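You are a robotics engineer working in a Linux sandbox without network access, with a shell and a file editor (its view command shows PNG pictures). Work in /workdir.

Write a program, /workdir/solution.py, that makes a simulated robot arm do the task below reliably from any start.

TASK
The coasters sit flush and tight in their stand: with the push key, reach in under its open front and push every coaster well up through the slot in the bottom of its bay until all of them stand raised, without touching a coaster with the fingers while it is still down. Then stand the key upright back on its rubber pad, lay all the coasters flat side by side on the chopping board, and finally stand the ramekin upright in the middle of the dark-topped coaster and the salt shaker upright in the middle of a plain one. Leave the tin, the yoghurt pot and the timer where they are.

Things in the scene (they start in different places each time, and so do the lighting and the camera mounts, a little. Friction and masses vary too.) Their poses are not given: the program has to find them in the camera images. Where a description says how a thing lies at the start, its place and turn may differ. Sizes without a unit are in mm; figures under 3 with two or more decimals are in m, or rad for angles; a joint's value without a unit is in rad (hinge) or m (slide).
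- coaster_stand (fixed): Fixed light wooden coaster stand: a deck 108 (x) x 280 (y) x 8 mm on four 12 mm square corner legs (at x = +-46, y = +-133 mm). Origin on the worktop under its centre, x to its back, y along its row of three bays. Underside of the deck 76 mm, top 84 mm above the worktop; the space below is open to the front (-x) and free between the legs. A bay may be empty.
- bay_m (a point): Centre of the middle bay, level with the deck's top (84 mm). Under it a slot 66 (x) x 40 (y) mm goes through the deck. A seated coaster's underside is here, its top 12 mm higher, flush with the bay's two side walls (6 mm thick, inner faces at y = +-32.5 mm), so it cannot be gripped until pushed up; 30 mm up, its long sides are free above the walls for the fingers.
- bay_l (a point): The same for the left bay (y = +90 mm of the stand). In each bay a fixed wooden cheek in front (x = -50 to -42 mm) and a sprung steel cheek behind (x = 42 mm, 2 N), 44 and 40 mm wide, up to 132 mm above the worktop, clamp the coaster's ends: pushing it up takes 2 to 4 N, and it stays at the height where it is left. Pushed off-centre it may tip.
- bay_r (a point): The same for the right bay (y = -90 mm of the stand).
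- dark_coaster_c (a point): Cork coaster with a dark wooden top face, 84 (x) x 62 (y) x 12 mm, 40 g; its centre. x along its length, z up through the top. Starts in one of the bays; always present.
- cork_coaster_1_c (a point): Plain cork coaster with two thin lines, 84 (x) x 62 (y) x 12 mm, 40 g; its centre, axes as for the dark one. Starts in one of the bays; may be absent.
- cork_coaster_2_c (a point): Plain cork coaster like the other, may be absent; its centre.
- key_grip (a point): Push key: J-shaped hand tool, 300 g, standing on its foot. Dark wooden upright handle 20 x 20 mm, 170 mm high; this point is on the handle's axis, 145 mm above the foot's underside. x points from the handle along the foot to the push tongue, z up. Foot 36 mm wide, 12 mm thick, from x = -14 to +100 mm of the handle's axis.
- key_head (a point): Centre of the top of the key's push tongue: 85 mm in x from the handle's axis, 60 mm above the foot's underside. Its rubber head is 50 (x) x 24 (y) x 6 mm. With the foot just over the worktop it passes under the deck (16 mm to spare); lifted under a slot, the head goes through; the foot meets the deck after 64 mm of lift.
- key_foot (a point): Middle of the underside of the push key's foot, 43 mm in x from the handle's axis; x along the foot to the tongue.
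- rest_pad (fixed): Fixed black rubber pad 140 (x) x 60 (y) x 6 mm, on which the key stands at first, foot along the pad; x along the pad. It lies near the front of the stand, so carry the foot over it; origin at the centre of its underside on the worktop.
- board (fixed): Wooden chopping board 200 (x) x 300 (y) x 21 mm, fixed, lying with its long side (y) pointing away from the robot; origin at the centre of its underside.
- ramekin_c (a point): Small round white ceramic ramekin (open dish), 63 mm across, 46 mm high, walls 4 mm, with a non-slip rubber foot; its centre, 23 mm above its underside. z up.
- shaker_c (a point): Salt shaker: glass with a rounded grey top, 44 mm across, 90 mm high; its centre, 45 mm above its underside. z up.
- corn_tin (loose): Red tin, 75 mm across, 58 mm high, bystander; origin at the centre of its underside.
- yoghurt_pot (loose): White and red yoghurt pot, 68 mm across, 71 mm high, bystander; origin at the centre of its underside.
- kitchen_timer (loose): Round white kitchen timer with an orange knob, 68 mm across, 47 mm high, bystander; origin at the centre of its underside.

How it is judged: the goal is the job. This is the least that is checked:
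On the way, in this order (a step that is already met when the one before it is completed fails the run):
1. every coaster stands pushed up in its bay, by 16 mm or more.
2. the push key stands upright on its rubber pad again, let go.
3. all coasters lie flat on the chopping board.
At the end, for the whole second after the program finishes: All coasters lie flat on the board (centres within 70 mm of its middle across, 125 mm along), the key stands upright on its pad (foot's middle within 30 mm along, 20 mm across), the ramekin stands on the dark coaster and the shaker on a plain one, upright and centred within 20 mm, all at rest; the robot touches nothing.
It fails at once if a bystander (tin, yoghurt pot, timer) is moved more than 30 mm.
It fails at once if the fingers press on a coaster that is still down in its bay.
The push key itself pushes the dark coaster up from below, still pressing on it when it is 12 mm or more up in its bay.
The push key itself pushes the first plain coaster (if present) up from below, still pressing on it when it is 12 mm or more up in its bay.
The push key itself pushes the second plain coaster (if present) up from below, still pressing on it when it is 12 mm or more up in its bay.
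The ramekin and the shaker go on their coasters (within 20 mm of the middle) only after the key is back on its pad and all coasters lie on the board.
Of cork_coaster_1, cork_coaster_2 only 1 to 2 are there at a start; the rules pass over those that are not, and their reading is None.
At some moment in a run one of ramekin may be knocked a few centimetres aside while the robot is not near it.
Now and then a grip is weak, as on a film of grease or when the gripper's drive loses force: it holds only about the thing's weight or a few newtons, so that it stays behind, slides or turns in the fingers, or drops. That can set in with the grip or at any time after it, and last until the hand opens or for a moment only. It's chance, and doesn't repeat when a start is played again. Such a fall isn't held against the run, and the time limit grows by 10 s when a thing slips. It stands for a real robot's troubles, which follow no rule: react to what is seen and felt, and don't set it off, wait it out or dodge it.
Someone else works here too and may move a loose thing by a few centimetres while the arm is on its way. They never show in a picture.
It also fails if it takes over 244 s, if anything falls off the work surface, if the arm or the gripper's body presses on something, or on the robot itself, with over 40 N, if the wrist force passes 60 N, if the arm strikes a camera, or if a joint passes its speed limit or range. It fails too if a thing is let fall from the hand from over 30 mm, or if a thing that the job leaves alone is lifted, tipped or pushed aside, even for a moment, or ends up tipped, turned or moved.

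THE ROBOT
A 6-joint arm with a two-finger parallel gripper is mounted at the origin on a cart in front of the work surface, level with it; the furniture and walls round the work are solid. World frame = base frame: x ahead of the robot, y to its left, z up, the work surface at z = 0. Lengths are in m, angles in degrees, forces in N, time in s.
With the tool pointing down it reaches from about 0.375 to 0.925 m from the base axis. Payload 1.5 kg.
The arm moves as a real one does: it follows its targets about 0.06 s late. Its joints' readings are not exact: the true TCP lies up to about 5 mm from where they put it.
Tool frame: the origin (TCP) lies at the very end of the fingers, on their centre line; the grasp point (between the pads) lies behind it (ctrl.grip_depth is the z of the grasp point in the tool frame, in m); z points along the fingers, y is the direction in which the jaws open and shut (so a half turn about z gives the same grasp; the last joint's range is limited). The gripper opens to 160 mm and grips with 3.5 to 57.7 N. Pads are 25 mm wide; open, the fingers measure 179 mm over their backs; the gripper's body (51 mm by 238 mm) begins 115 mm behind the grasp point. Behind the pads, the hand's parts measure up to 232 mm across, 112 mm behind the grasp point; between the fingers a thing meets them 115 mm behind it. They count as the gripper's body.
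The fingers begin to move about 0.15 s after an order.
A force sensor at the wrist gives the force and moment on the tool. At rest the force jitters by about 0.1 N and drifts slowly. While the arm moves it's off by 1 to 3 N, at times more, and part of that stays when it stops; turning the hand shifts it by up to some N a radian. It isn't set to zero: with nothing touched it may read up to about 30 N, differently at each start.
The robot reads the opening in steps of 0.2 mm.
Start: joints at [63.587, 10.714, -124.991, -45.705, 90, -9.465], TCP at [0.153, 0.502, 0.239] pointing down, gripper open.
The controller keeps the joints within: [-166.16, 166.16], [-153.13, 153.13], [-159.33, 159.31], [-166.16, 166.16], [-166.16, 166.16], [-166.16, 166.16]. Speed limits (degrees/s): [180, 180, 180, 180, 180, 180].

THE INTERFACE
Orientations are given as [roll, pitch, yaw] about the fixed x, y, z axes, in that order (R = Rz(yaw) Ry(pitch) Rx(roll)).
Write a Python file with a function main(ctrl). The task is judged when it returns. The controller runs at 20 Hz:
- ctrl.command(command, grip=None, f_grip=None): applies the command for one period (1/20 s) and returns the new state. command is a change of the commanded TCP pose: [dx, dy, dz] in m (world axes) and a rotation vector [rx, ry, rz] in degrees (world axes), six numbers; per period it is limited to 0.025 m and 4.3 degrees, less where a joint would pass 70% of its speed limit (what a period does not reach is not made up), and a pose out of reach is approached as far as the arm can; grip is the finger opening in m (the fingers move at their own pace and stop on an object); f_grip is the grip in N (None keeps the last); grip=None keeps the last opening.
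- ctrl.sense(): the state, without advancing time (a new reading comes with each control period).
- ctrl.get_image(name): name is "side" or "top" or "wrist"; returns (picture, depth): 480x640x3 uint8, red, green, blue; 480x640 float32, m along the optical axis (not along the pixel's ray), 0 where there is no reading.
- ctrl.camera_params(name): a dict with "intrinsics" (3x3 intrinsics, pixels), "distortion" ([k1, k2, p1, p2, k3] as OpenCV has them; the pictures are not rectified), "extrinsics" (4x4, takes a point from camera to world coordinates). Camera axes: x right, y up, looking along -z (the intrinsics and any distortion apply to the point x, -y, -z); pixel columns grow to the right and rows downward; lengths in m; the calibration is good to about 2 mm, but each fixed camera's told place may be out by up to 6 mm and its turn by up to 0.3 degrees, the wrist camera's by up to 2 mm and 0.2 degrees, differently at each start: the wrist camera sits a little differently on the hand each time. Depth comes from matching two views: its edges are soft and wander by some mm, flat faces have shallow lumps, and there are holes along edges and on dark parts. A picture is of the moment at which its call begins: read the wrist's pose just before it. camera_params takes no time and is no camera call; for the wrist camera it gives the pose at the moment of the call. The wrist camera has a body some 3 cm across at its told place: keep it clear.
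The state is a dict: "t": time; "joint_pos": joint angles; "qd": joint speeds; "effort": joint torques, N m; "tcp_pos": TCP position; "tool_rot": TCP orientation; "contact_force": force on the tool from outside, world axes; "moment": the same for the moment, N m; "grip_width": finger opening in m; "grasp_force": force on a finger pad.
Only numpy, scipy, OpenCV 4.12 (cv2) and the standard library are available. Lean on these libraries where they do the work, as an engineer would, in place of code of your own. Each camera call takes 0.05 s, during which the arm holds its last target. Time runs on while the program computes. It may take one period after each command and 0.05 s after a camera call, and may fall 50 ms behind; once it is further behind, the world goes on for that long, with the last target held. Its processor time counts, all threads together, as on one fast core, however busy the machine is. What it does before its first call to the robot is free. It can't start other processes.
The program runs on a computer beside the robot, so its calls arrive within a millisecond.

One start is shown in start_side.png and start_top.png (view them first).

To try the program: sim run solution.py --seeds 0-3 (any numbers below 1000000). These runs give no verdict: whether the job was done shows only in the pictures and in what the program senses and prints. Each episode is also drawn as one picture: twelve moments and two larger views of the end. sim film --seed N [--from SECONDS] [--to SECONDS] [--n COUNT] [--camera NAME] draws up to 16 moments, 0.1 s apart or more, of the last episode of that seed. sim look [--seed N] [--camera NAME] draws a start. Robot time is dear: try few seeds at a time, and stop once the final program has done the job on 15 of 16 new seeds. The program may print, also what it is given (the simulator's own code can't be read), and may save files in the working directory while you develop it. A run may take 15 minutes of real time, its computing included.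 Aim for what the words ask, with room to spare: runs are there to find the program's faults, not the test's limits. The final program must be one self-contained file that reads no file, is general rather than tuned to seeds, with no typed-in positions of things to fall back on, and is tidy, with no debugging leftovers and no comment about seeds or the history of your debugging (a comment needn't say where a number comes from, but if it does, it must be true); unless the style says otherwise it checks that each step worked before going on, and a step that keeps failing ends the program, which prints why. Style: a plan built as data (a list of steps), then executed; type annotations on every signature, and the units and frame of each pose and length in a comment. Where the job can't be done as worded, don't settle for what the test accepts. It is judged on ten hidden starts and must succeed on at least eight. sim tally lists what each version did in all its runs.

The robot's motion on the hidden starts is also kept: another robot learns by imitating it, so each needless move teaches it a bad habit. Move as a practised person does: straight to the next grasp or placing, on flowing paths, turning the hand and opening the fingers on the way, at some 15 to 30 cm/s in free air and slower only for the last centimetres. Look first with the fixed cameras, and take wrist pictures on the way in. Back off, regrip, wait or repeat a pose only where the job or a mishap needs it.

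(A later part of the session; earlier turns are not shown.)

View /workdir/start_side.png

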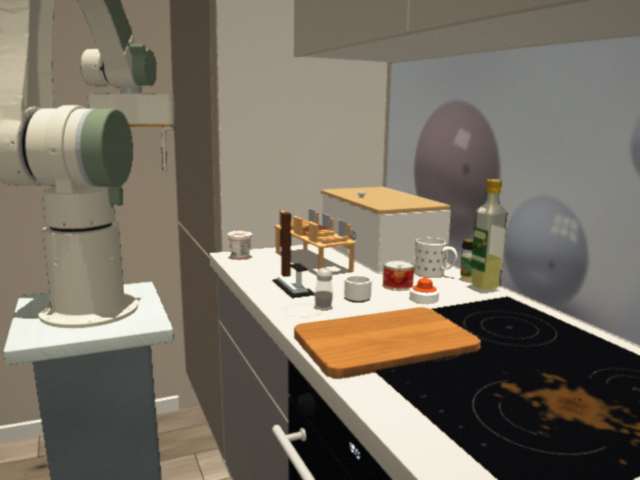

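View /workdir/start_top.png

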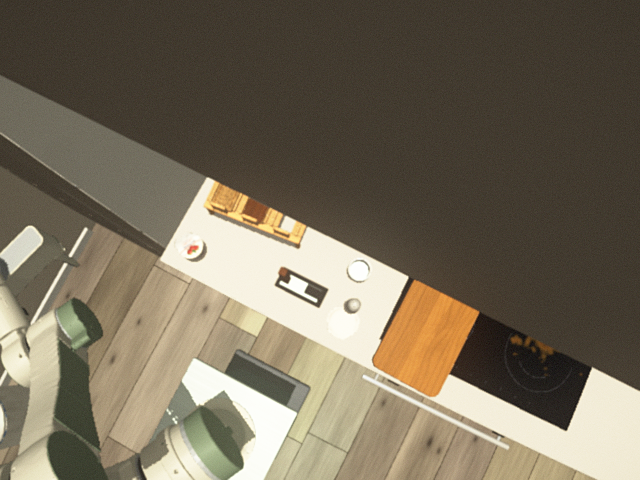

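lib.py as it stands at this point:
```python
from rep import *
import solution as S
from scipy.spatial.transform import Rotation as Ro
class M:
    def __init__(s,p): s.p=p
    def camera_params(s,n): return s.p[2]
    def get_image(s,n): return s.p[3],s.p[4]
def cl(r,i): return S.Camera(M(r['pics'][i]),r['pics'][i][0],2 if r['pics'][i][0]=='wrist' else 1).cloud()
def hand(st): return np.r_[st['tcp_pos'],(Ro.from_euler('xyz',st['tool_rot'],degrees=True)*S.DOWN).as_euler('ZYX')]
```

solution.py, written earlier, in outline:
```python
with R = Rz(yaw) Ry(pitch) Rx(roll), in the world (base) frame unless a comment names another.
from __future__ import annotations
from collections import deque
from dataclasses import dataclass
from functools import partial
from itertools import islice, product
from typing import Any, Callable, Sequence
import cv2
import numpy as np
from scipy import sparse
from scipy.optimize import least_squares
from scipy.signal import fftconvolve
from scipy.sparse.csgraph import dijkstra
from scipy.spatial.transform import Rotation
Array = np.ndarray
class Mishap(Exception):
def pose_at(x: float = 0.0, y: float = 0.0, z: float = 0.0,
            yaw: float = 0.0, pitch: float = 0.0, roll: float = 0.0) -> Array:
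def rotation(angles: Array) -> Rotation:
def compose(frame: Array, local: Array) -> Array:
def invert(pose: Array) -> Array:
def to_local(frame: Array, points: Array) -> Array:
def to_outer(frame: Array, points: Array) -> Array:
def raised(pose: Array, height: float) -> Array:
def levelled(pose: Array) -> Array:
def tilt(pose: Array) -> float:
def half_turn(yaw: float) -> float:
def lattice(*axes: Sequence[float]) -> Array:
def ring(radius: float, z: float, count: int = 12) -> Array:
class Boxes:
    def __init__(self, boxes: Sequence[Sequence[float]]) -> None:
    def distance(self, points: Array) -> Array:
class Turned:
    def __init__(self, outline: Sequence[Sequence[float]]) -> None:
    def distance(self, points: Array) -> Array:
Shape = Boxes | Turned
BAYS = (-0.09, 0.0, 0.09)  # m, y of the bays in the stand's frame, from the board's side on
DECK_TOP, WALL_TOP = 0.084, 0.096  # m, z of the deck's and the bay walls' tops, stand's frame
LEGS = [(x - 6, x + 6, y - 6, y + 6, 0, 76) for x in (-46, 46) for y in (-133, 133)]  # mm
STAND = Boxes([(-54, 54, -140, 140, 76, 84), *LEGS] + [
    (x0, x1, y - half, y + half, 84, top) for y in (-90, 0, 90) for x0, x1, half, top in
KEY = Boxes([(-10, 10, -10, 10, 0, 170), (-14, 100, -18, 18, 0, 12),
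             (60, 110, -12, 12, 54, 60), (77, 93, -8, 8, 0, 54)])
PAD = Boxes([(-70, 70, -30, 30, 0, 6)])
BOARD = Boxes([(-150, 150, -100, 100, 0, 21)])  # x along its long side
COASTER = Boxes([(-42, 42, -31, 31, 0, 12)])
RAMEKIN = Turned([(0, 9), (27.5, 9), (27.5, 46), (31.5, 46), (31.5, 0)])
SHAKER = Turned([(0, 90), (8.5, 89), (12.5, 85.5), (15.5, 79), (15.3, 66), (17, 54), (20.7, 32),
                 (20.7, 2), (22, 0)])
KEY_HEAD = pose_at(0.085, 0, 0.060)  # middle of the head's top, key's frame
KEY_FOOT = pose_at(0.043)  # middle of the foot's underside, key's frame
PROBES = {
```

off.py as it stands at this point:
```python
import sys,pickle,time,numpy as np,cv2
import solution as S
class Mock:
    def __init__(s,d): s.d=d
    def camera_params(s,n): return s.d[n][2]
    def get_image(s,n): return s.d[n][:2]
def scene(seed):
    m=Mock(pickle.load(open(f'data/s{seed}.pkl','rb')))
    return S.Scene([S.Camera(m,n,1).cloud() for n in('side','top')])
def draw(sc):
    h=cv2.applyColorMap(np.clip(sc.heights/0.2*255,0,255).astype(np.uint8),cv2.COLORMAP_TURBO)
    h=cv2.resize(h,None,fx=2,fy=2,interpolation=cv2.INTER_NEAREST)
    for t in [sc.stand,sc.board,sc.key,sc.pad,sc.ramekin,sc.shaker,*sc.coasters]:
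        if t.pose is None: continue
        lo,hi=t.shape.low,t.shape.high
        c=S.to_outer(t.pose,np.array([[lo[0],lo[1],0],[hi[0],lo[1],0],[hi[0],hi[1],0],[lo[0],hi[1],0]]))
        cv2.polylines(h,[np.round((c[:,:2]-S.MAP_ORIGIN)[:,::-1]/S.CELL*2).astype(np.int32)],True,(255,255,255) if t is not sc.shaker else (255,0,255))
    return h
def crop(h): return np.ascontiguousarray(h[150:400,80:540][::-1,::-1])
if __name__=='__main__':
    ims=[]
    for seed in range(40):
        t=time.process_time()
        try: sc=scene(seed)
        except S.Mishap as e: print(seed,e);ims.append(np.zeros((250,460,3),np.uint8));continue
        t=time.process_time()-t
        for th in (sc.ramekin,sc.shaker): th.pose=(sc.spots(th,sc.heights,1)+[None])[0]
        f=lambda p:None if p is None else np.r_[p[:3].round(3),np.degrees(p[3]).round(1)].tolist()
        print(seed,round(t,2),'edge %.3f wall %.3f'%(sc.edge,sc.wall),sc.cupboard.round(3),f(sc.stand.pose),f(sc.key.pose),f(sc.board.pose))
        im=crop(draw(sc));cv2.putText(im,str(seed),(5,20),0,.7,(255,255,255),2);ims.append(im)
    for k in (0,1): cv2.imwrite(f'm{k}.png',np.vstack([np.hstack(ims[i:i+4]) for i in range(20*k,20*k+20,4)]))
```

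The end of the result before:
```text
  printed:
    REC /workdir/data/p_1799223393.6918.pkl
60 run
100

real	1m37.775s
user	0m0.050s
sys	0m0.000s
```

```bash
cd /workdir && cat > plan_all.py <<'E'
import os;os.environ['OMP_NUM_THREADS']='1';os.environ['OPENBLAS_NUM_THREADS']='1'
import sys,numpy as np,cv2,traceback
import solution as S
from off import scene,draw,crop
from multiprocessing import Pool
def one(seed):
    o=[str(seed)];im=np.zeros((250,460,3),np.uint8)
    try:
        sc=scene(seed)
        for th in (sc.ramekin,sc.shaker): th.pose=(sc.spots(th,sc.heights,1)+[None])[0]
        sc.pad.pose=S.raised(S.compose(sc.key.pose,S.KEY_FOOT),-.006)
        im=crop(draw(sc));cv2.putText(im,str(seed),(5,20),0,.7,(255,255,255),2)
        st=sc.stand.pose;k=S.compose(S.invert(st),sc.key.pose)
        o.append('stand %3.0f %3.0f key(rel) %4.0f %4.0f %4.0f'%(*st[:2]*1e3,*k[:2]*1e3,np.degrees(k[3])))
        sp=S.Space(sc,sc.key);g=S.grip_for_key(sc,sp)
        o.append('grasp%d'%[i for i,(a,_) in enumerate(S.KEY_GRASPS) if a is g.hand][0])
        o.append('room %3.0f'%(1e3*sp.room(S.compose(sc.key.pose,g.hand)[None],np.r_[S.BODY_PROBES,S.finger_probes(g.opening)])[0]))
        h0=sc.heights.copy();sc.erase(sc.key);R=S.KeyRouter(S.Space(sc,sc.key),g.hand)
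        p=R.place(sc.key.pose);p[2]=S.CARRY_HEIGHT;rs=[];L=0
        chain=[p,R.under(.09),R.under(0),R.under(-.09),p]
        for a,b in zip(chain,chain[1:]):
            poses,v=R.route(a,b,lambda:None);rs.append(R.space.room(poses,R.probes).min()*1e3);L+=np.linalg.norm(np.diff(poses[:,:3],axis=0),axis=1).sum()
        o.append('route %s L%.2f'%(np.round(rs).astype(int),L));sc.heights=h0
        for th in (sc.shaker,sc.ramekin):
            if th.pose is None: o.append(th.name+' UNSEEN');continue
            sp=S.Space(sc,th);g=S.choose_grip(sc,sp,th,0.);h=S.compose(th.pose,g.hand)
            o.append('%s yaw %4.0f z%2.0f room %3.0f'%(th.name[:3],np.degrees(h[3]),g.hand[2]*1e3,1e3*sp.room(h[None],np.r_[S.BODY_PROBES,S.finger_probes(g.opening)])[0]))
        rs=[]
        for b in S.BAYS:
            c=S.Coaster('c',S.COASTER,S.compose(st,S.pose_at(0,b,.119)),bay=b);sp=S.Space(sc,c);g=S.choose_grip(sc,sp,c,0)
            h=S.compose(c.pose,g.hand);rs.append((sp.room(h[None],S.BODY_PROBES)[0]*1e3,np.degrees(h[5])))
        o.append('co '+' '.join('%3.0f/%2.0f'%x for x in rs))
        bs=[]
        for a in (-.1,0,.1): bs.append(1e3*S.Space(sc).room(S.compose(sc.board.pose,S.pose_at(a,0,.024))[None],np.r_[S.BODY_PROBES,S.finger_probes(.077)+[0,0,.012]])[0])
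        o.append('board %3.0f'%min(bs))
    except S.Mishap as e: o.append('MISHAP '+str(e))
    except Exception: o.append(traceback.format_exc())
    return ' | '.join(o),im
if __name__=='__main__':
    seeds=[int(a) for a in sys.argv[1:]] or [1003,*range(99)]
    res=Pool(4).map(one,seeds)
    for t,_ in res: print(t)
    ims=[i for _,i in res]
    while len(ims)%20: ims.append(ims[0]*0)
    for k in range(len(ims)//20): cv2.imwrite(f'm{k}.png',np.vstack([np.hstack(ims[i:i+4]) for i in range(20*k,20*k+20,4)]))
E
time python3 plan_all.py
```

```text
1003 | stand 447 128 key(rel)   86 -186  -84 | grasp4 | room  41 | route [-2 -2 -2 -2] L1.65 | MISHAP there is no room for the hand
0 | stand 522 205 key(rel)  -16 -215  -89 | grasp2 | room  -2 | route [6 4 6 7] L0.85 | sha yaw    0 z18 room  40 | ram yaw    0 z12 room  19 | co 135/ 0  44/ 0   6/15 | board   2
1 | stand 463  76 key(rel)   96   67  -91 | grasp1 | room   7 | route [6 6 6 6] L1.37 | sha yaw   20 z18 room  18 | ram yaw   40 z12 room   6 | co 205/ 0 171/ 0  83/ 0 | board  -2
2 | stand 544 141 key(rel) -109   11  -82 | grasp0 | room   7 | route [4 4 6 4] L0.80 | sha yaw    0 z18 room  15 | ram yaw    0 z12 room  14 | co 206/ 0 118/ 0  26/ 0 | board   2
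3 | stand 557  23 key(rel) -110  -20  -96 | grasp0 | room  -2 | route [6 2 4 6] L0.56 | sha yaw  -70 z18 room  14 | ram yaw  -60 z12 room  11 | co 244/ 0 228/ 0 136/ 0 | board  -2
4 | stand 577 180 key(rel) -153  -91  -82 | grasp1 | room  11 | route [6 6 6 6] L0.62 | sha yaw    0 z18 room  23 | ram yaw   50 z12 room  16 | co 159/ 0  67/ 0   2/ 6 | board   2
5 | stand 548 167 key(rel)  -68 -186  -88 | grasp0 | room  11 | route [ 7 10 10  7] L0.75 | sha yaw    0 z18 room  19 | ram yaw    0 z12 room  14 | co 142/ 0  90/ 0  10/ 3 | board   2
6 | stand 558  73 key(rel) -115   71  -90 | grasp0 | room   6 | route [-2 -2  6  6] L0.41 | sha yaw  -40 z18 room  14 | ram yaw    0 z12 room  30 | co 272/ 0 179/ 0  91/ 0 | board  -2
7 | stand 592 206 key(rel) -145  -82  -83 | grasp1 | room  11 | route [ 7  9 10  7] L0.59 | sha yaw    0 z18 room  33 | ram yaw   50 z12 room  16 | co 139/ 0  48/ 0   4/15 | board  -2
8 | stand 442 124 key(rel)  -37 -216  -95 | grasp4 | room  42 | route [10 16 14 10] L0.83 | sha yaw  -30 z18 room  14 | ram yaw    0 z12 room  27 | co 169/ 0 118/ 0  28/ 0 | board   2
9 | stand 593 107 key(rel) -146   -0  -87 | grasp0 | room  74 | route [-2 -2 -2 -2] L1.69 | sha yaw    0 z18 room  14 | ram yaw   30 z12 room  16 | co 118/ 0 106/ 0  66/ 0 | board  -2
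10 | stand 559 190 key(rel) -106 -168  -93 | grasp1 | room   2 | route [2 6 6 2] L0.78 | sha yaw    0 z18 room  43 | ram yaw    0 z12 room  36 | co 152/ 0  62/ 0   6/ 9 | board   2
11 | stand 585  93 key(rel) -166  -34  -98 | grasp0 | room   7 | route [6 9 7 6] L0.49 | sha yaw   20 z18 room  19 | ram yaw    0 z12 room  26 | co 239/ 0 162/ 0  74/ 0 | board  -2
12 | stand 590 162 key(rel)  -70 -252  -76 | grasp0 | room   4 | route [-2 -2 -2 -2] L1.43 | sha yaw    0 z18 room  38 | ram yaw    0 z12 room  14 | co 182/ 0  91/ 0   7/ 0 | board   2
13 | stand 581 142 key(rel) -143 -153  -86 | grasp0 | room   2 | route [-2 -2 -2 -2] L1.19 | sha yaw    0 z18 room  22 | ram yaw    0 z12 room  36 | co 197/ 0 104/ 0  16/ 0 | board  -2
14 | stand 578 124 key(rel) -139  -22 -100 | grasp0 | room   2 | route [6 2 2 6] L0.90 | sha yaw   10 z18 room  18 | ram yaw    0 z12 room  18 | co 149/ 0 127/ 0  38/ 0 | board  -2
15 | stand 545  69 key(rel)  -95   14  -97 | grasp0 | room   6 | route [4 2 6 6] L0.84 | sha yaw   60 z18 room  15 | ram yaw   50 z12 room  15 | co 267/ 0 178/ 0  90/ 0 | board   2
16 | stand 601 197 key(rel)  -68 -298  -88 | grasp1 | room 124 | route [6 6 6 6] L0.89 | sha yaw    0 z18 room  35 | ram yaw    0 z12 room  30 | co 135/ 0  48/ 0   6/15 | board  -2
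17 | stand 522  56 key(rel) -107   64  -87 | grasp0 | room  -2 | route [-2 -2 10  6] L0.41 | sha yaw    0 z18 room  52 | ram yaw  -70 z12 room   7 | co 288/ 0 202/ 0 114/ 0 | board  -2
18 | stand 587  62 key(rel) -126   -6  -79 | grasp0 | room   2 | route [-2 -2 -2 -2] L1.27 | sha yaw    0 z18 room  18 | ram yaw  -30 z12 room  14 | co 138/ 0 104/ 0 102/ 0 | board  -2
19 | stand 559  53 key(rel) -116  -28  -80 | grasp0 | room   2 | MISHAP there is no clear way for the key
20 | stand 491 143 key(rel)  -73 -214  -95 | grasp0 | room  43 | route [-2 -2 -2 -2] L1.35 | sha yaw  -50 z18 room   2 | ram yaw    0 z12 room   6 | co 205/ 0 114/ 0  26/ 0 | board  -2
21 | stand 575  11 key(rel) -104   80  -96 | grasp0 | room  32 | route [-2 -2 -2 -2] L1.36 | sha yaw    0 z18 room  26 | ram yaw  -60 z12 room  15 | co 220/ 0 250/ 0 157/ 0 | board   2
22 | stand 577  23 key(rel) -114   34  -97 | grasp0 | room  -2 | MISHAP there is no clear way for the key
23 | stand 555  74 key(rel) -122   97  -84 | grasp0 | room  -2 | route [-2 -2 -2 -2] L1.46 | sha yaw   40 z18 room  24 | ram yaw   20 z12 room   6 | co 273/ 0 182/ 0  94/ 0 | board  -2
24 | stand 491 181 key(rel)  -65 -225  -89 | grasp0 | room  -2 | route [4 6 6 4] L0.85 | sha yaw    0 z18 room  20 | ram yaw   80 z12 room  11 | co 156/ 0  68/ 0   6/ 6 | board  -2
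25 | stand 537 197 key(rel) -111  -75  -94 | grasp1 | room   6 | route [7 7 2 6] L1.01 | sha yaw    0 z18 room  45 | ram yaw   40 z12 room  15 | co 154/ 0  66/ 0  10/12 | board  -2
26 | stand 556 182 key(rel) -124 -172  -79 | grasp1 | room   4 | route [ 4 10  6  4] L1.11 | sha yaw    0 z18 room  32 | ram yaw    0 z12 room  22 | co 158/ 0  68/ 0   6/ 6 | board  -2
27 | stand 468 144 key(rel)  -40 -190  -84 | grasp0 | room  14 | route [ 6 10 10  7] L0.78 | sha yaw    0 z18 room  22 | ram yaw    0 z12 room  23 | co 206/ 0 114/ 0  26/ 0 | board  -2
28 | stand 570  76 key(rel) -124   51  -94 | grasp0 | room   4 | MISHAP there is no clear way for the key
29 | stand 539  89 key(rel) -101   64  -94 | grasp0 | room   4 | route [-2 -2  6  6] L0.42 | sha yaw    0 z18 room  19 | ram yaw  -50 z12 room  11 | co 249/ 0 160/ 0  67/ 0 | board  -2
30 | stand 451 118 key(rel)   89    5  -88 | grasp2 | room   2 | route [ 6 10 10  6] L1.35 | sha yaw    0 z18 room  18 | ram yaw   50 z12 room  14 | co 178/ 0 138/ 0  50/ 0 | board  -2
31 | stand 583 180 key(rel)  -80 -203  -88 | grasp0 | room  14 | route [-2 -2 -2 -2] L1.29 | sha yaw    0 z18 room  30 | ram yaw  -80 z12 room  24 | co 118/ 0  68/ 0   6/ 6 | board  -2
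32 | stand 453  54 key(rel)  102   62  -91 | grasp4 | room   4 | route [-2 -2 -2 -2] L1.93 | sha yaw  -50 z18 room  20 | ram yaw   20 z12 room  11 | co 159/ 0 179/ 0 108/ 0 | board  -2
33 | stand 498 193 key(rel)   43 -209  -77 | grasp1 | room  34 | route [6 6 6 6] L0.95 | sha yaw    0 z18 room  77 | ram yaw   30 z12 room   2 | co 148/ 0  55/ 0   6/ 9 | board  -2
34 | stand 584  86 key(rel) -115 -126  -86 | grasp0 | room  48 | route [ 2 10  6  2] L0.65 | sha yaw    0 z18 room  24 | ram yaw   60 z12 room  18 | co 254/ 0 167/ 0  81/ 0 | board   2
35 | stand 526  66 key(rel) -111  -75 -102 | grasp0 | room  -2 | route [ 2 10  2  2] L0.58 | sha yaw   40 z18 room  24 | ram yaw  -10 z12 room  16 | co 276/ 0 186/ 0 105/ 0 | board   2
36 | stand 444 104 key(rel)  105   12  -86 | grasp4 | room  10 | route [ 6 14 16  6] L1.39 | sha yaw   30 z18 room  18 | ram yaw    0 z12 room  19 | co 141/ 0 154/ 0  62/ 0 | board  -2
37 | stand 587  86 key(rel) -100    6  -97 | grasp0 | room  -2 | route [-2 -2 -2 -2] L1.29 | sha yaw    0 z18 room  58 | ramekin UNSEEN | co 245/ 0 164/ 0  72/ 0 | board  -2
38 | stand 586  78 key(rel) -152  -47  -89 | grasp0 | room   4 | route [-2 -2 -2 -2] L1.49 | sha yaw  -10 z18 room  14 | ram yaw    0 z12 room  14 | co 125/ 0 115/ 0  72/ 0 | board  -2
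39 | stand 514 204 key(rel)  -34 -220  -84 | grasp1 | room   7 | route [4 6 6 4] L0.82 | sha yaw    0 z18 room  36 | ram yaw   50 z12 room  15 | co 142/ 0  54/ 0   6/15 | board  -2
40 | stand 584  93 key(rel) -121   -5  -86 | grasp0 | room   6 | route [6 6 6 6] L0.99 | sha yaw    0 z18 room  50 | ram yaw    0 z12 room  24 | co 242/ 0 153/ 0  62/ 0 | board  -2
41 | stand 594  64 key(rel) -124  -21  -91 | grasp0 | room   6 | route [ 6  2 -2  2] L0.88 | sha yaw    0 z18 room  40 | ram yaw    0 z12 room  41 | co 235/ 0 194/ 0 102/ 0 | board  -2
42 | stand 449  43 key(rel)  100   32  -96 | grasp4 | room 127 | route [ 6 18 13  6] L1.55 | sha yaw   30 z18 room  20 | ram yaw    0 z12 room  22 | co 177/ 0 167/ 0 126/ 0 | board   2
43 | stand 550  42 key(rel) -130  -54  -94 | grasp0 | room  18 | route [4 6 6 7] L0.80 | sha yaw   20 z18 room  14 | ram yaw   70 z12 room   9 | co 267/ 0 203/ 0 116/ 0 | board   2
44 | stand 581 164 key(rel) -106 -191  -93 | grasp0 | room   7 | route [ 7 10 10  7] L0.73 | sha yaw    0 z18 room  22 | ram yaw   20 z12 room  14 | co 168/ 0  82/ 0   6/ 0 | board   2
45 | stand 520 201 key(rel)  -38 -199  -96 | grasp1 | room  26 | route [-2 -2 -2 -2] L1.25 | sha yaw    0 z18 room  51 | ram yaw   10 z12 room  19 | co 150/ 0  62/ 0  14/15 | board  -2
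46 | stand 605 172 key(rel) -143  -38  -92 | grasp0 | room   2 | route [-2 -2 -2 -2] L1.34 | sha yaw    0 z18 room  23 | ram yaw   70 z12 room   2 | co 171/ 0  90/ 0  10/ 3 | board  -2
47 | stand 507 121 key(rel)  -60 -203  -83 | grasp0 | room   7 | route [6 6 6 6] L0.80 | sha yaw  -70 z18 room  10 | ram yaw   10 z12 room  14 | co 220/ 0 131/ 0  42/ 0 | board   2
48 | stand 586  78 key(rel) -118  -76  -93 | grasp0 | room   2 | MISHAP there is no clear way for the key
49 | stand 567 180 key(rel)  -96 -220  -92 | grasp1 | room   4 | route [6 6 6 6] L0.79 | sha yaw    0 z18 room  14 | ram yaw   20 z12 room   7 | co 128/ 0  59/ 0   2/ 9 | board  -2
50 | stand 512 180 key(rel)  -72 -199  -97 | grasp0 | room  26 | route [ 6  6  6 10] L0.77 | sha yaw  -50 z18 room  16 | ram yaw  -70 z12 room  15 | co 150/ 0  64/ 0  10/ 9 | board  -2
51 | stand 539  41 key(rel) -103   25  -93 | grasp0 | room  10 | route [7 2 6 4] L0.66 | sha yaw    0 z18 room  27 | ram yaw  -10 z12 room  14 | co 266/ 0 218/ 0 126/ 0 | board   2
52 | stand 579 127 key(rel) -117   -7  -90 | grasp0 | room   2 | route [2 2 4 4] L0.90 | sha yaw  -10 z18 room  18 | ram yaw   70 z12 room  16 | co 218/ 0 125/ 0  37/ 0 | board  -2
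53 | stand 530  71 key(rel)  -96   46  -99 | grasp0 | room  -2 | MISHAP there is no clear way for the key
54 | stand 522 136 key(rel)   26 -214  -93 | grasp0 | room  38 | route [ 6 10 10  6] L0.92 | sha yaw    0 z18 room  23 | ram yaw    0 z12 room  15 | co 209/ 0 117/ 0  34/ 0 | board  -2
55 | stand 594 145 key(rel) -133  -65  -88 | grasp0 | room   6 | route [6 6 4 6] L0.86 | sha yaw   10 z18 room  12 | ram yaw    0 z12 room  22 | co 199/ 0 112/ 0  26/ 0 | board  -2
56 | stand 542 180 key(rel) -108  -27  -92 | grasp0 | room   2 | route [ 4  2 -2  2] L0.97 | sha yaw    0 z18 room  53 | ram yaw  -40 z12 room   2 | co 158/ 0  76/ 0  14/ 9 | board  -2
57 | stand 443 160 key(rel)   44 -195  -80 | grasp5 | room 212 | route [-2 -2 -2 -2] L1.58 | sha yaw    0 z18 room  32 | ram yaw    0 z12 room  56 | co 146/ 0  82/ 0  -2/ 3 | board  -2
58 | stand 558 112 key(rel) -120   -4  -90 | grasp0 | room   2 | route [2 4 6 2] L0.88 | sha yaw   70 z18 room  15 | ram yaw   70 z12 room  11 | co 235/ 0 144/ 0  58/ 0 | board   2
59 | stand 588  29 key(rel) -114   71  -94 | grasp0 | room  -2 | route [-2 -2  6  6] L0.58 | sha yaw    0 z18 room  54 | ram yaw   30 z12 room  16 | co 223/ 0 214/ 0 123/ 0 | board  -2
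60 | stand 562  58 key(rel)  -92   32  -88 | grasp0 | room  19 | route [-2 -2 -2 -2] L1.11 | sha yaw    0 z18 room  22 | ram yaw   40 z12 room  14 | co 262/ 0 190/ 0  99/ 0 | board   2
61 | stand 529  35 key(rel) -101   57  -91 | grasp0 | room   4 | route [-2 -2 -2 -2] L1.53 | sha yaw   30 z18 room  15 | ram yaw    0 z12 room  18 | co 197/ 0 173/ 0 112/ 0 | board  -2
62 | stand 528 204 key(rel)  -38 -251  -98 | grasp1 | room   2 | route [ 7 10 10  7] L0.91 | sha yaw  -30 z18 room  16 | ram yaw    0 z12 room  51 | co 137/ 0  48/ 0  10/15 | board   4
63 | stand 552  91 key(rel) -103 -188  -94 | grasp0 | room  33 | route [6 6 6 6] L0.99 | sha yaw  -80 z18 room   7 | ram yaw  -10 z12 room  15 | co 247/ 0 156/ 0  64/ 0 | board  -2
64 | stand 598  87 key(rel) -178   47  -78 | grasp0 | room   4 | route [-2 -2 -2 -2] L1.50 | sha yaw    0 z18 room  29 | ram yaw    0 z12 room  14 | co 235/ 0 151/ 0  62/ 0 | board  -2
65 | stand 549 205 key(rel) -112 -190  -80 | grasp1 | room   2 | route [ 6 10 10  6] L0.77 | sha yaw    0 z18 room  32 | ram yaw    0 z12 room  18 | co 134/ 0  43/ 0   6/15 | board  -2
66 | MISHAP the board is not to be seen
67 | stand 542  53 key(rel) -116 -116  -88 | grasp0 | room   4 | MISHAP there is no clear way for the key
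68 | stand 532 180 key(rel)  -92 -198  -90 | grasp0 | room   2 | route [-2 -2 -2 -2] L1.32 | sha yaw  -70 z18 room  14 | ramekin UNSEEN | co 158/ 0  71/ 0  -2/ 6 | board   2
69 | stand 550  95 key(rel) -105    2  -97 | grasp0 | room   6 | route [6 2 6 6] L0.83 | sha yaw    0 z18 room  40 | ram yaw   50 z12 room  16 | co 240/ 0 150/ 0  61/ 0 | board  -2
70 | stand 526 110 key(rel) -104  -77  -99 | grasp0 | room   7 | route [6 6 2 6] L1.05 | sha yaw  -60 z18 room  14 | ram yaw  -50 z12 room  20 | co 231/ 0 139/ 0  51/ 0 | board   2
71 | stand 594 109 key(rel) -122 -109  -94 | grasp0 | room  50 | MISHAP there is no clear way for the key
72 | stand 477 122 key(rel)  107 -211  -91 | grasp0 | room  55 | route [6 7 9 6] L1.08 | sha yaw    0 z18 room  16 | ram yaw   40 z12 room  10 | co 207/ 0 128/ 0  46/ 0 | board  -2
73 | stand 593  40 key(rel) -125  100  -98 | grasp0 | room   4 | route [2 2 9 6] L0.53 | sha yaw    0 z18 room  29 | ram yaw   60 z12 room  18 | co 226/ 0 210/ 0 118/ 0 | board   2
74 | stand 576 164 key(rel) -120 -102  -93 | grasp0 | room  -2 | MISHAP there is no clear way for the key
75 | stand 549 162 key(rel)  -58 -207  -93 | grasp0 | room  30 | route [6 6 6 7] L0.77 | sha yaw    0 z18 room  50 | ram yaw    0 z12 room  24 | co 175/ 0  86/ 0   4/ 0 | board  -2
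76 | stand 599 196 key(rel) -134 -133  -96 | grasp1 | room  66 | route [-2 -2 -2 -2] L1.13 | sha yaw  -20 z18 room  15 | ramekin UNSEEN | co 130/ 0  42/ 0   2/15 | board   2
77 | stand 594  72 key(rel) -142   40  -81 | grasp0 | room  11 | route [-2 -2 -2 -2] L1.34 | sha yaw    0 z18 room  74 | ram yaw   40 z12 room  18 | co 238/ 0 174/ 0  84/ 0 | board  -2
78 | stand 587  71 key(rel) -161   59  -95 | grasp0 | room   2 | route [2 6 6 4] L0.50 | sha yaw    0 z18 room  24 | ram yaw  -40 z12 room  10 | co 244/ 0 178/ 0  90/ 0 | board  -2
79 | stand 554  97 key(rel) -118   47  -86 | grasp0 | room   6 | MISHAP there is no clear way for the key
80 | stand 545  79 key(rel)  -88   53  -94 | grasp0 | room   4 | MISHAP there is no clear way for the key
81 | stand 582 175 key(rel) -128 -213  -95 | grasp0 | room   4 | route [4 6 6 4] L0.78 | sha yaw    0 z18 room  35 | ram yaw -100 z12 room   7 | co 170/ 0  82/ 0  10/ 6 | board  -2
82 | stand 571 187 key(rel) -132   -9  -98 | grasp0 | room   7 | route [6 4 6 6] L0.81 | sha yaw  -50 z18 room  15 | ram yaw    0 z12 room  30 | co 154/ 0  70/ 0   6/ 9 | board   2
83 | stand 551  95 key(rel) -110   25  -92 | grasp0 | room   2 | route [-2 -2 -2 -2] L1.40 | sha yaw   20 z18 room  18 | ram yaw  -30 z12 room  12 | co 247/ 0 158/ 0  66/ 0 | board   2
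84 | stand 550  83 key(rel) -115  120 -102 | grasp0 | room  -2 | route [2 6 6 2] L0.44 | sha yaw   10 z18 room  19 | ram yaw   20 z12 room  18 | co 251/ 0 159/ 0  71/ 0 | board  -2
85 | stand 503 200 key(rel)  -59 -247  -78 | grasp1 | room  54 | route [6 6 7 7] L0.80 | sha yaw    0 z18 room  27 | ram yaw    0 z12 room  30 | co 150/ 0  62/ 0   6/12 | board   2
86 | stand 565  24 key(rel) -161  130  -80 | grasp0 | room   4 | route [6 6 6 7] L0.50 | sha yaw    0 z18 room  50 | ram yaw  -20 z12 room  18 | co 234/ 0 230/ 0 137/ 0 | board  -2
87 | stand 511 139 key(rel)  -94 -219  -90 | grasp0 | room  50 | route [6 6 6 6] L0.83 | sha yaw  -60 z18 room   7 | ram yaw   40 z12 room  14 | co 199/ 0 110/ 0  26/ 0 | board  -2
88 | stand 511 157 key(rel)  -60 -209  -97 | grasp0 | room   2 | route [-2 -2 -2 -2] L1.45 | sha yaw    0 z18 room  14 | ram yaw    0 z12 room  14 | co 190/ 0  98/ 0  10/ 0 | board   2
89 | stand 520 199 key(rel)   36 -205  -96 | grasp1 | room   2 | route [2 6 6 2] L0.93 | sha yaw    0 z18 room  29 | ram yaw   20 z12 room  12 | co 150/ 0  62/ 0   6/12 | board  -2
90 | stand 604 189 key(rel)  -75 -200  -87 | grasp0 | room  28 | route [6 6 6 6] L0.71 | sha yaw    0 z18 room  55 | ram yaw  -60 z12 room   7 | co 147/ 0  60/ 0   6/ 9 | board  -2
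91 | stand 557 199 key(rel) -102 -159  -93 | grasp1 | room   6 | route [ 9 10  6  6] L0.75 | sha yaw  -20 z18 room  12 | ram yaw  -60 z12 room  15 | co 154/ 0  62/ 0   6/12 | board  -2
92 | stand 534  51 key(rel) -107   11  -88 | grasp0 | room   6 | route [6 2 6 6] L0.70 | sha yaw   30 z18 room   7 | ram yaw   20 z12 room   9 | co 278/ 0 199/ 0 110/ 0 | board  -2
93 | MISHAP the board is not to be seen
94 | stand 564 132 key(rel) -127  -36  -90 | grasp0 | room  -2 | route [6 6 4 6] L1.03 | sha yaw    0 z18 room  30 | ram yaw    0 z12 room  44 | co 218/ 0 130/ 0  38/ 0 | board   2
95 | stand 602 143 key(rel) -141  -23  -89 | grasp0 | room   2 | route [6 6 6 6] L0.48 | sha yaw    0 z18 room  18 | ram yaw    0 z12 room  34 | co 189/ 0 100/ 0  11/ 0 | board   2
96 | stand 544  54 key(rel) -122  114  -99 | grasp0 | room   2 | route [ 4 10 10  4] L0.44 | sha yaw    0 z18 room  15 | ram yaw   40 z12 room  18 | co 191/ 0 153/ 0  99/ 0 | board   2
97 | stand 557  82 key(rel) -115  -77  -85 | grasp0 | room  42 | route [-2 -2 -2 -2] L1.21 | sha yaw    0 z18 room  20 | ram yaw  -40 z12 room  18 | co 270/ 0 178/ 0  90/ 0 | board   2
98 | stand 523  43 key(rel) -103   83  -90 | grasp0 | room   6 | route [4 4 6 6] L0.44 | sha yaw   40 z18 room  16 | ram yaw   50 z12 room  14 | co 281/ 0 203/ 0 111/ 0 | board   2

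real	0m42.322s
user	2m20.581s
sys	0m9.027s
```

```bash
cd /workdir && cat > t11.py <<'E'
import pickle,numpy as np,cv2,sys
import solution as S
from off import Mock
rows=[]
fb=S.Scene.find_board
def spy(self,cloud):
    level=cloud.between(0.015,0.028);w=level[level.woody()]
    cs=w.clumps(2);print([(len(c),S.rectangle(c.points)[2].round(3)) for c in cs[:3]])
    im=np.zeros((*S.MAP_SHAPE,3),np.uint8);im[S.cells(cloud.points)]=60;im[S.cells(level.points)]=(200,0,0);im[S.cells(w.points)]=(0,200,200);im[S.cells(cs[0].points)]=(0,0,255)
    self.im=cv2.resize(im[60:220,20:233][::-1,::-1],(640,480),interpolation=0);rows[-1].append(self.im)
    raise S.Mishap()
S.Scene.find_board=spy
for seed in sys.argv[1:]:
    d=pickle.load(open(f'data/s{seed}.pkl','rb'));m=Mock(d);rows.append([d['side'][0][...,::-1],d['top'][0][...,::-1]])
    try: S.Scene([S.Camera(m,n,1).cloud() for n in('side','top')])
    except S.Mishap: pass
cv2.imwrite('m.png',np.vstack([np.hstack(r) for r in rows]))
E
python3 t11.py 66 93
```

View /workdir/m.png

```text
[(11873, array([0.31 , 0.244])), (150, array([0.071, 0.041])), (77, array([0.045, 0.017]))]
[(14027, array([0.306, 0.252])), (175, array([0.122, 0.053])), (86, array([0.07 , 0.046]))]
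```

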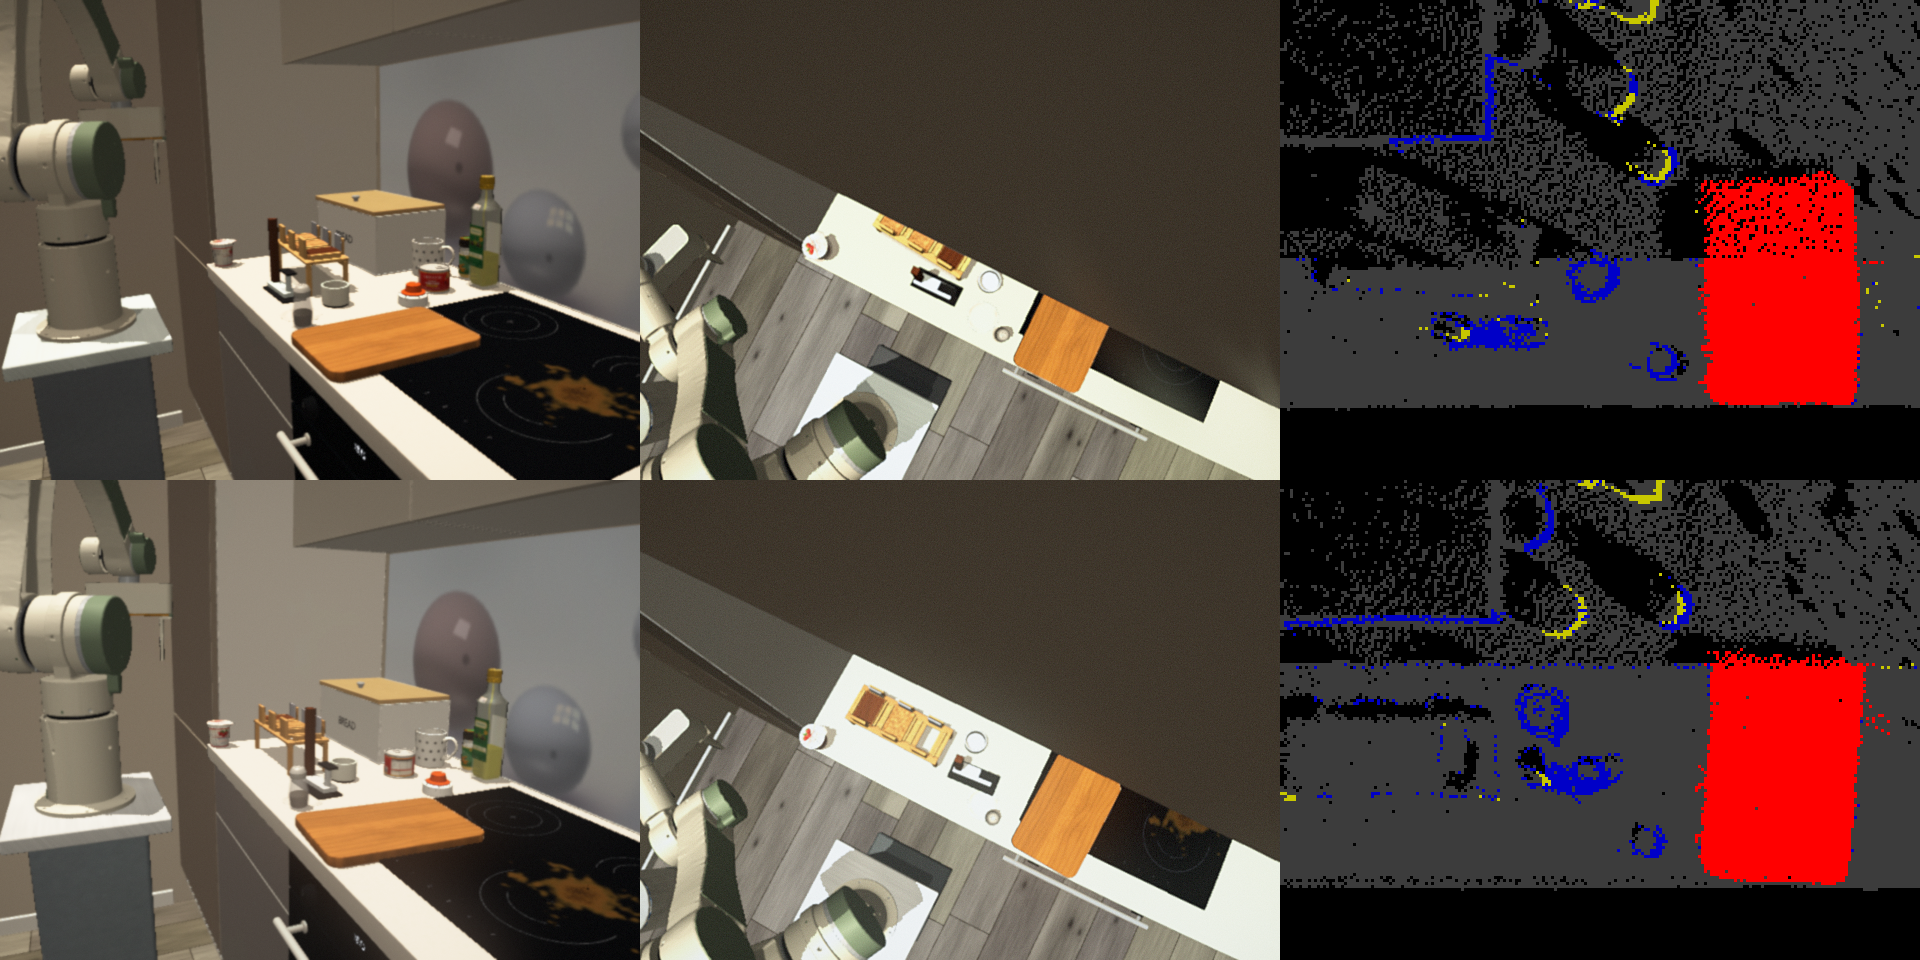

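```bash
cd /workdir && python3 - <<'E'
import sys;sys.path.insert(0,'/workdir')
from lib import *
r=load('12');im=np.full((700,1500,3),255,np.uint8)
for i in (24,27,28):
    st=r['pics'][i][1];h=hand(st);c=S.Camera(M(r['pics'][i]),'wrist',1).cloud();P=S.to_local(h,c.points);w=st['grip_width']/2
    P=P[(P[:,2]>-.005)&(abs(P[:,0])<.04)&(abs(P[:,1])<.13)]
    print(w)
    for x,y,z in P: 
        cv2.circle(im,(int(250+(abs(y)-w)*4000),int(680-z*4000)),0,(0,0,255) if y>0 else (255,0,0))
        cv2.circle(im,(int(1100+x*4000),int(680-z*4000)),0,(0,0,255) if y>0 else (255,0,0))
for z in range(0,170,10): cv2.line(im,(0,680-4*z),(1500,680-4*z),(220,220,220));cv2.putText(im,str(z),(0,680-4*z),0,.4,(0,0,0))
for y in range(-20,100,10): cv2.line(im,(250+4*y,0),(250+4*y,700),(220,220,220));cv2.putText(im,str(y),(250+4*y,695),0,.4,(0,0,0))
for y in range(-40,50,10): cv2.line(im,(1100+4*y,0),(1100+4*y,700),(220,220,220));cv2.putText(im,str(y),(1100+4*y,695),0,.4,(0,0,0))
cv2.imwrite('m.png',im)
E
```

View /workdir/m.png

```text
0.031008
0.031008
0.031008
```

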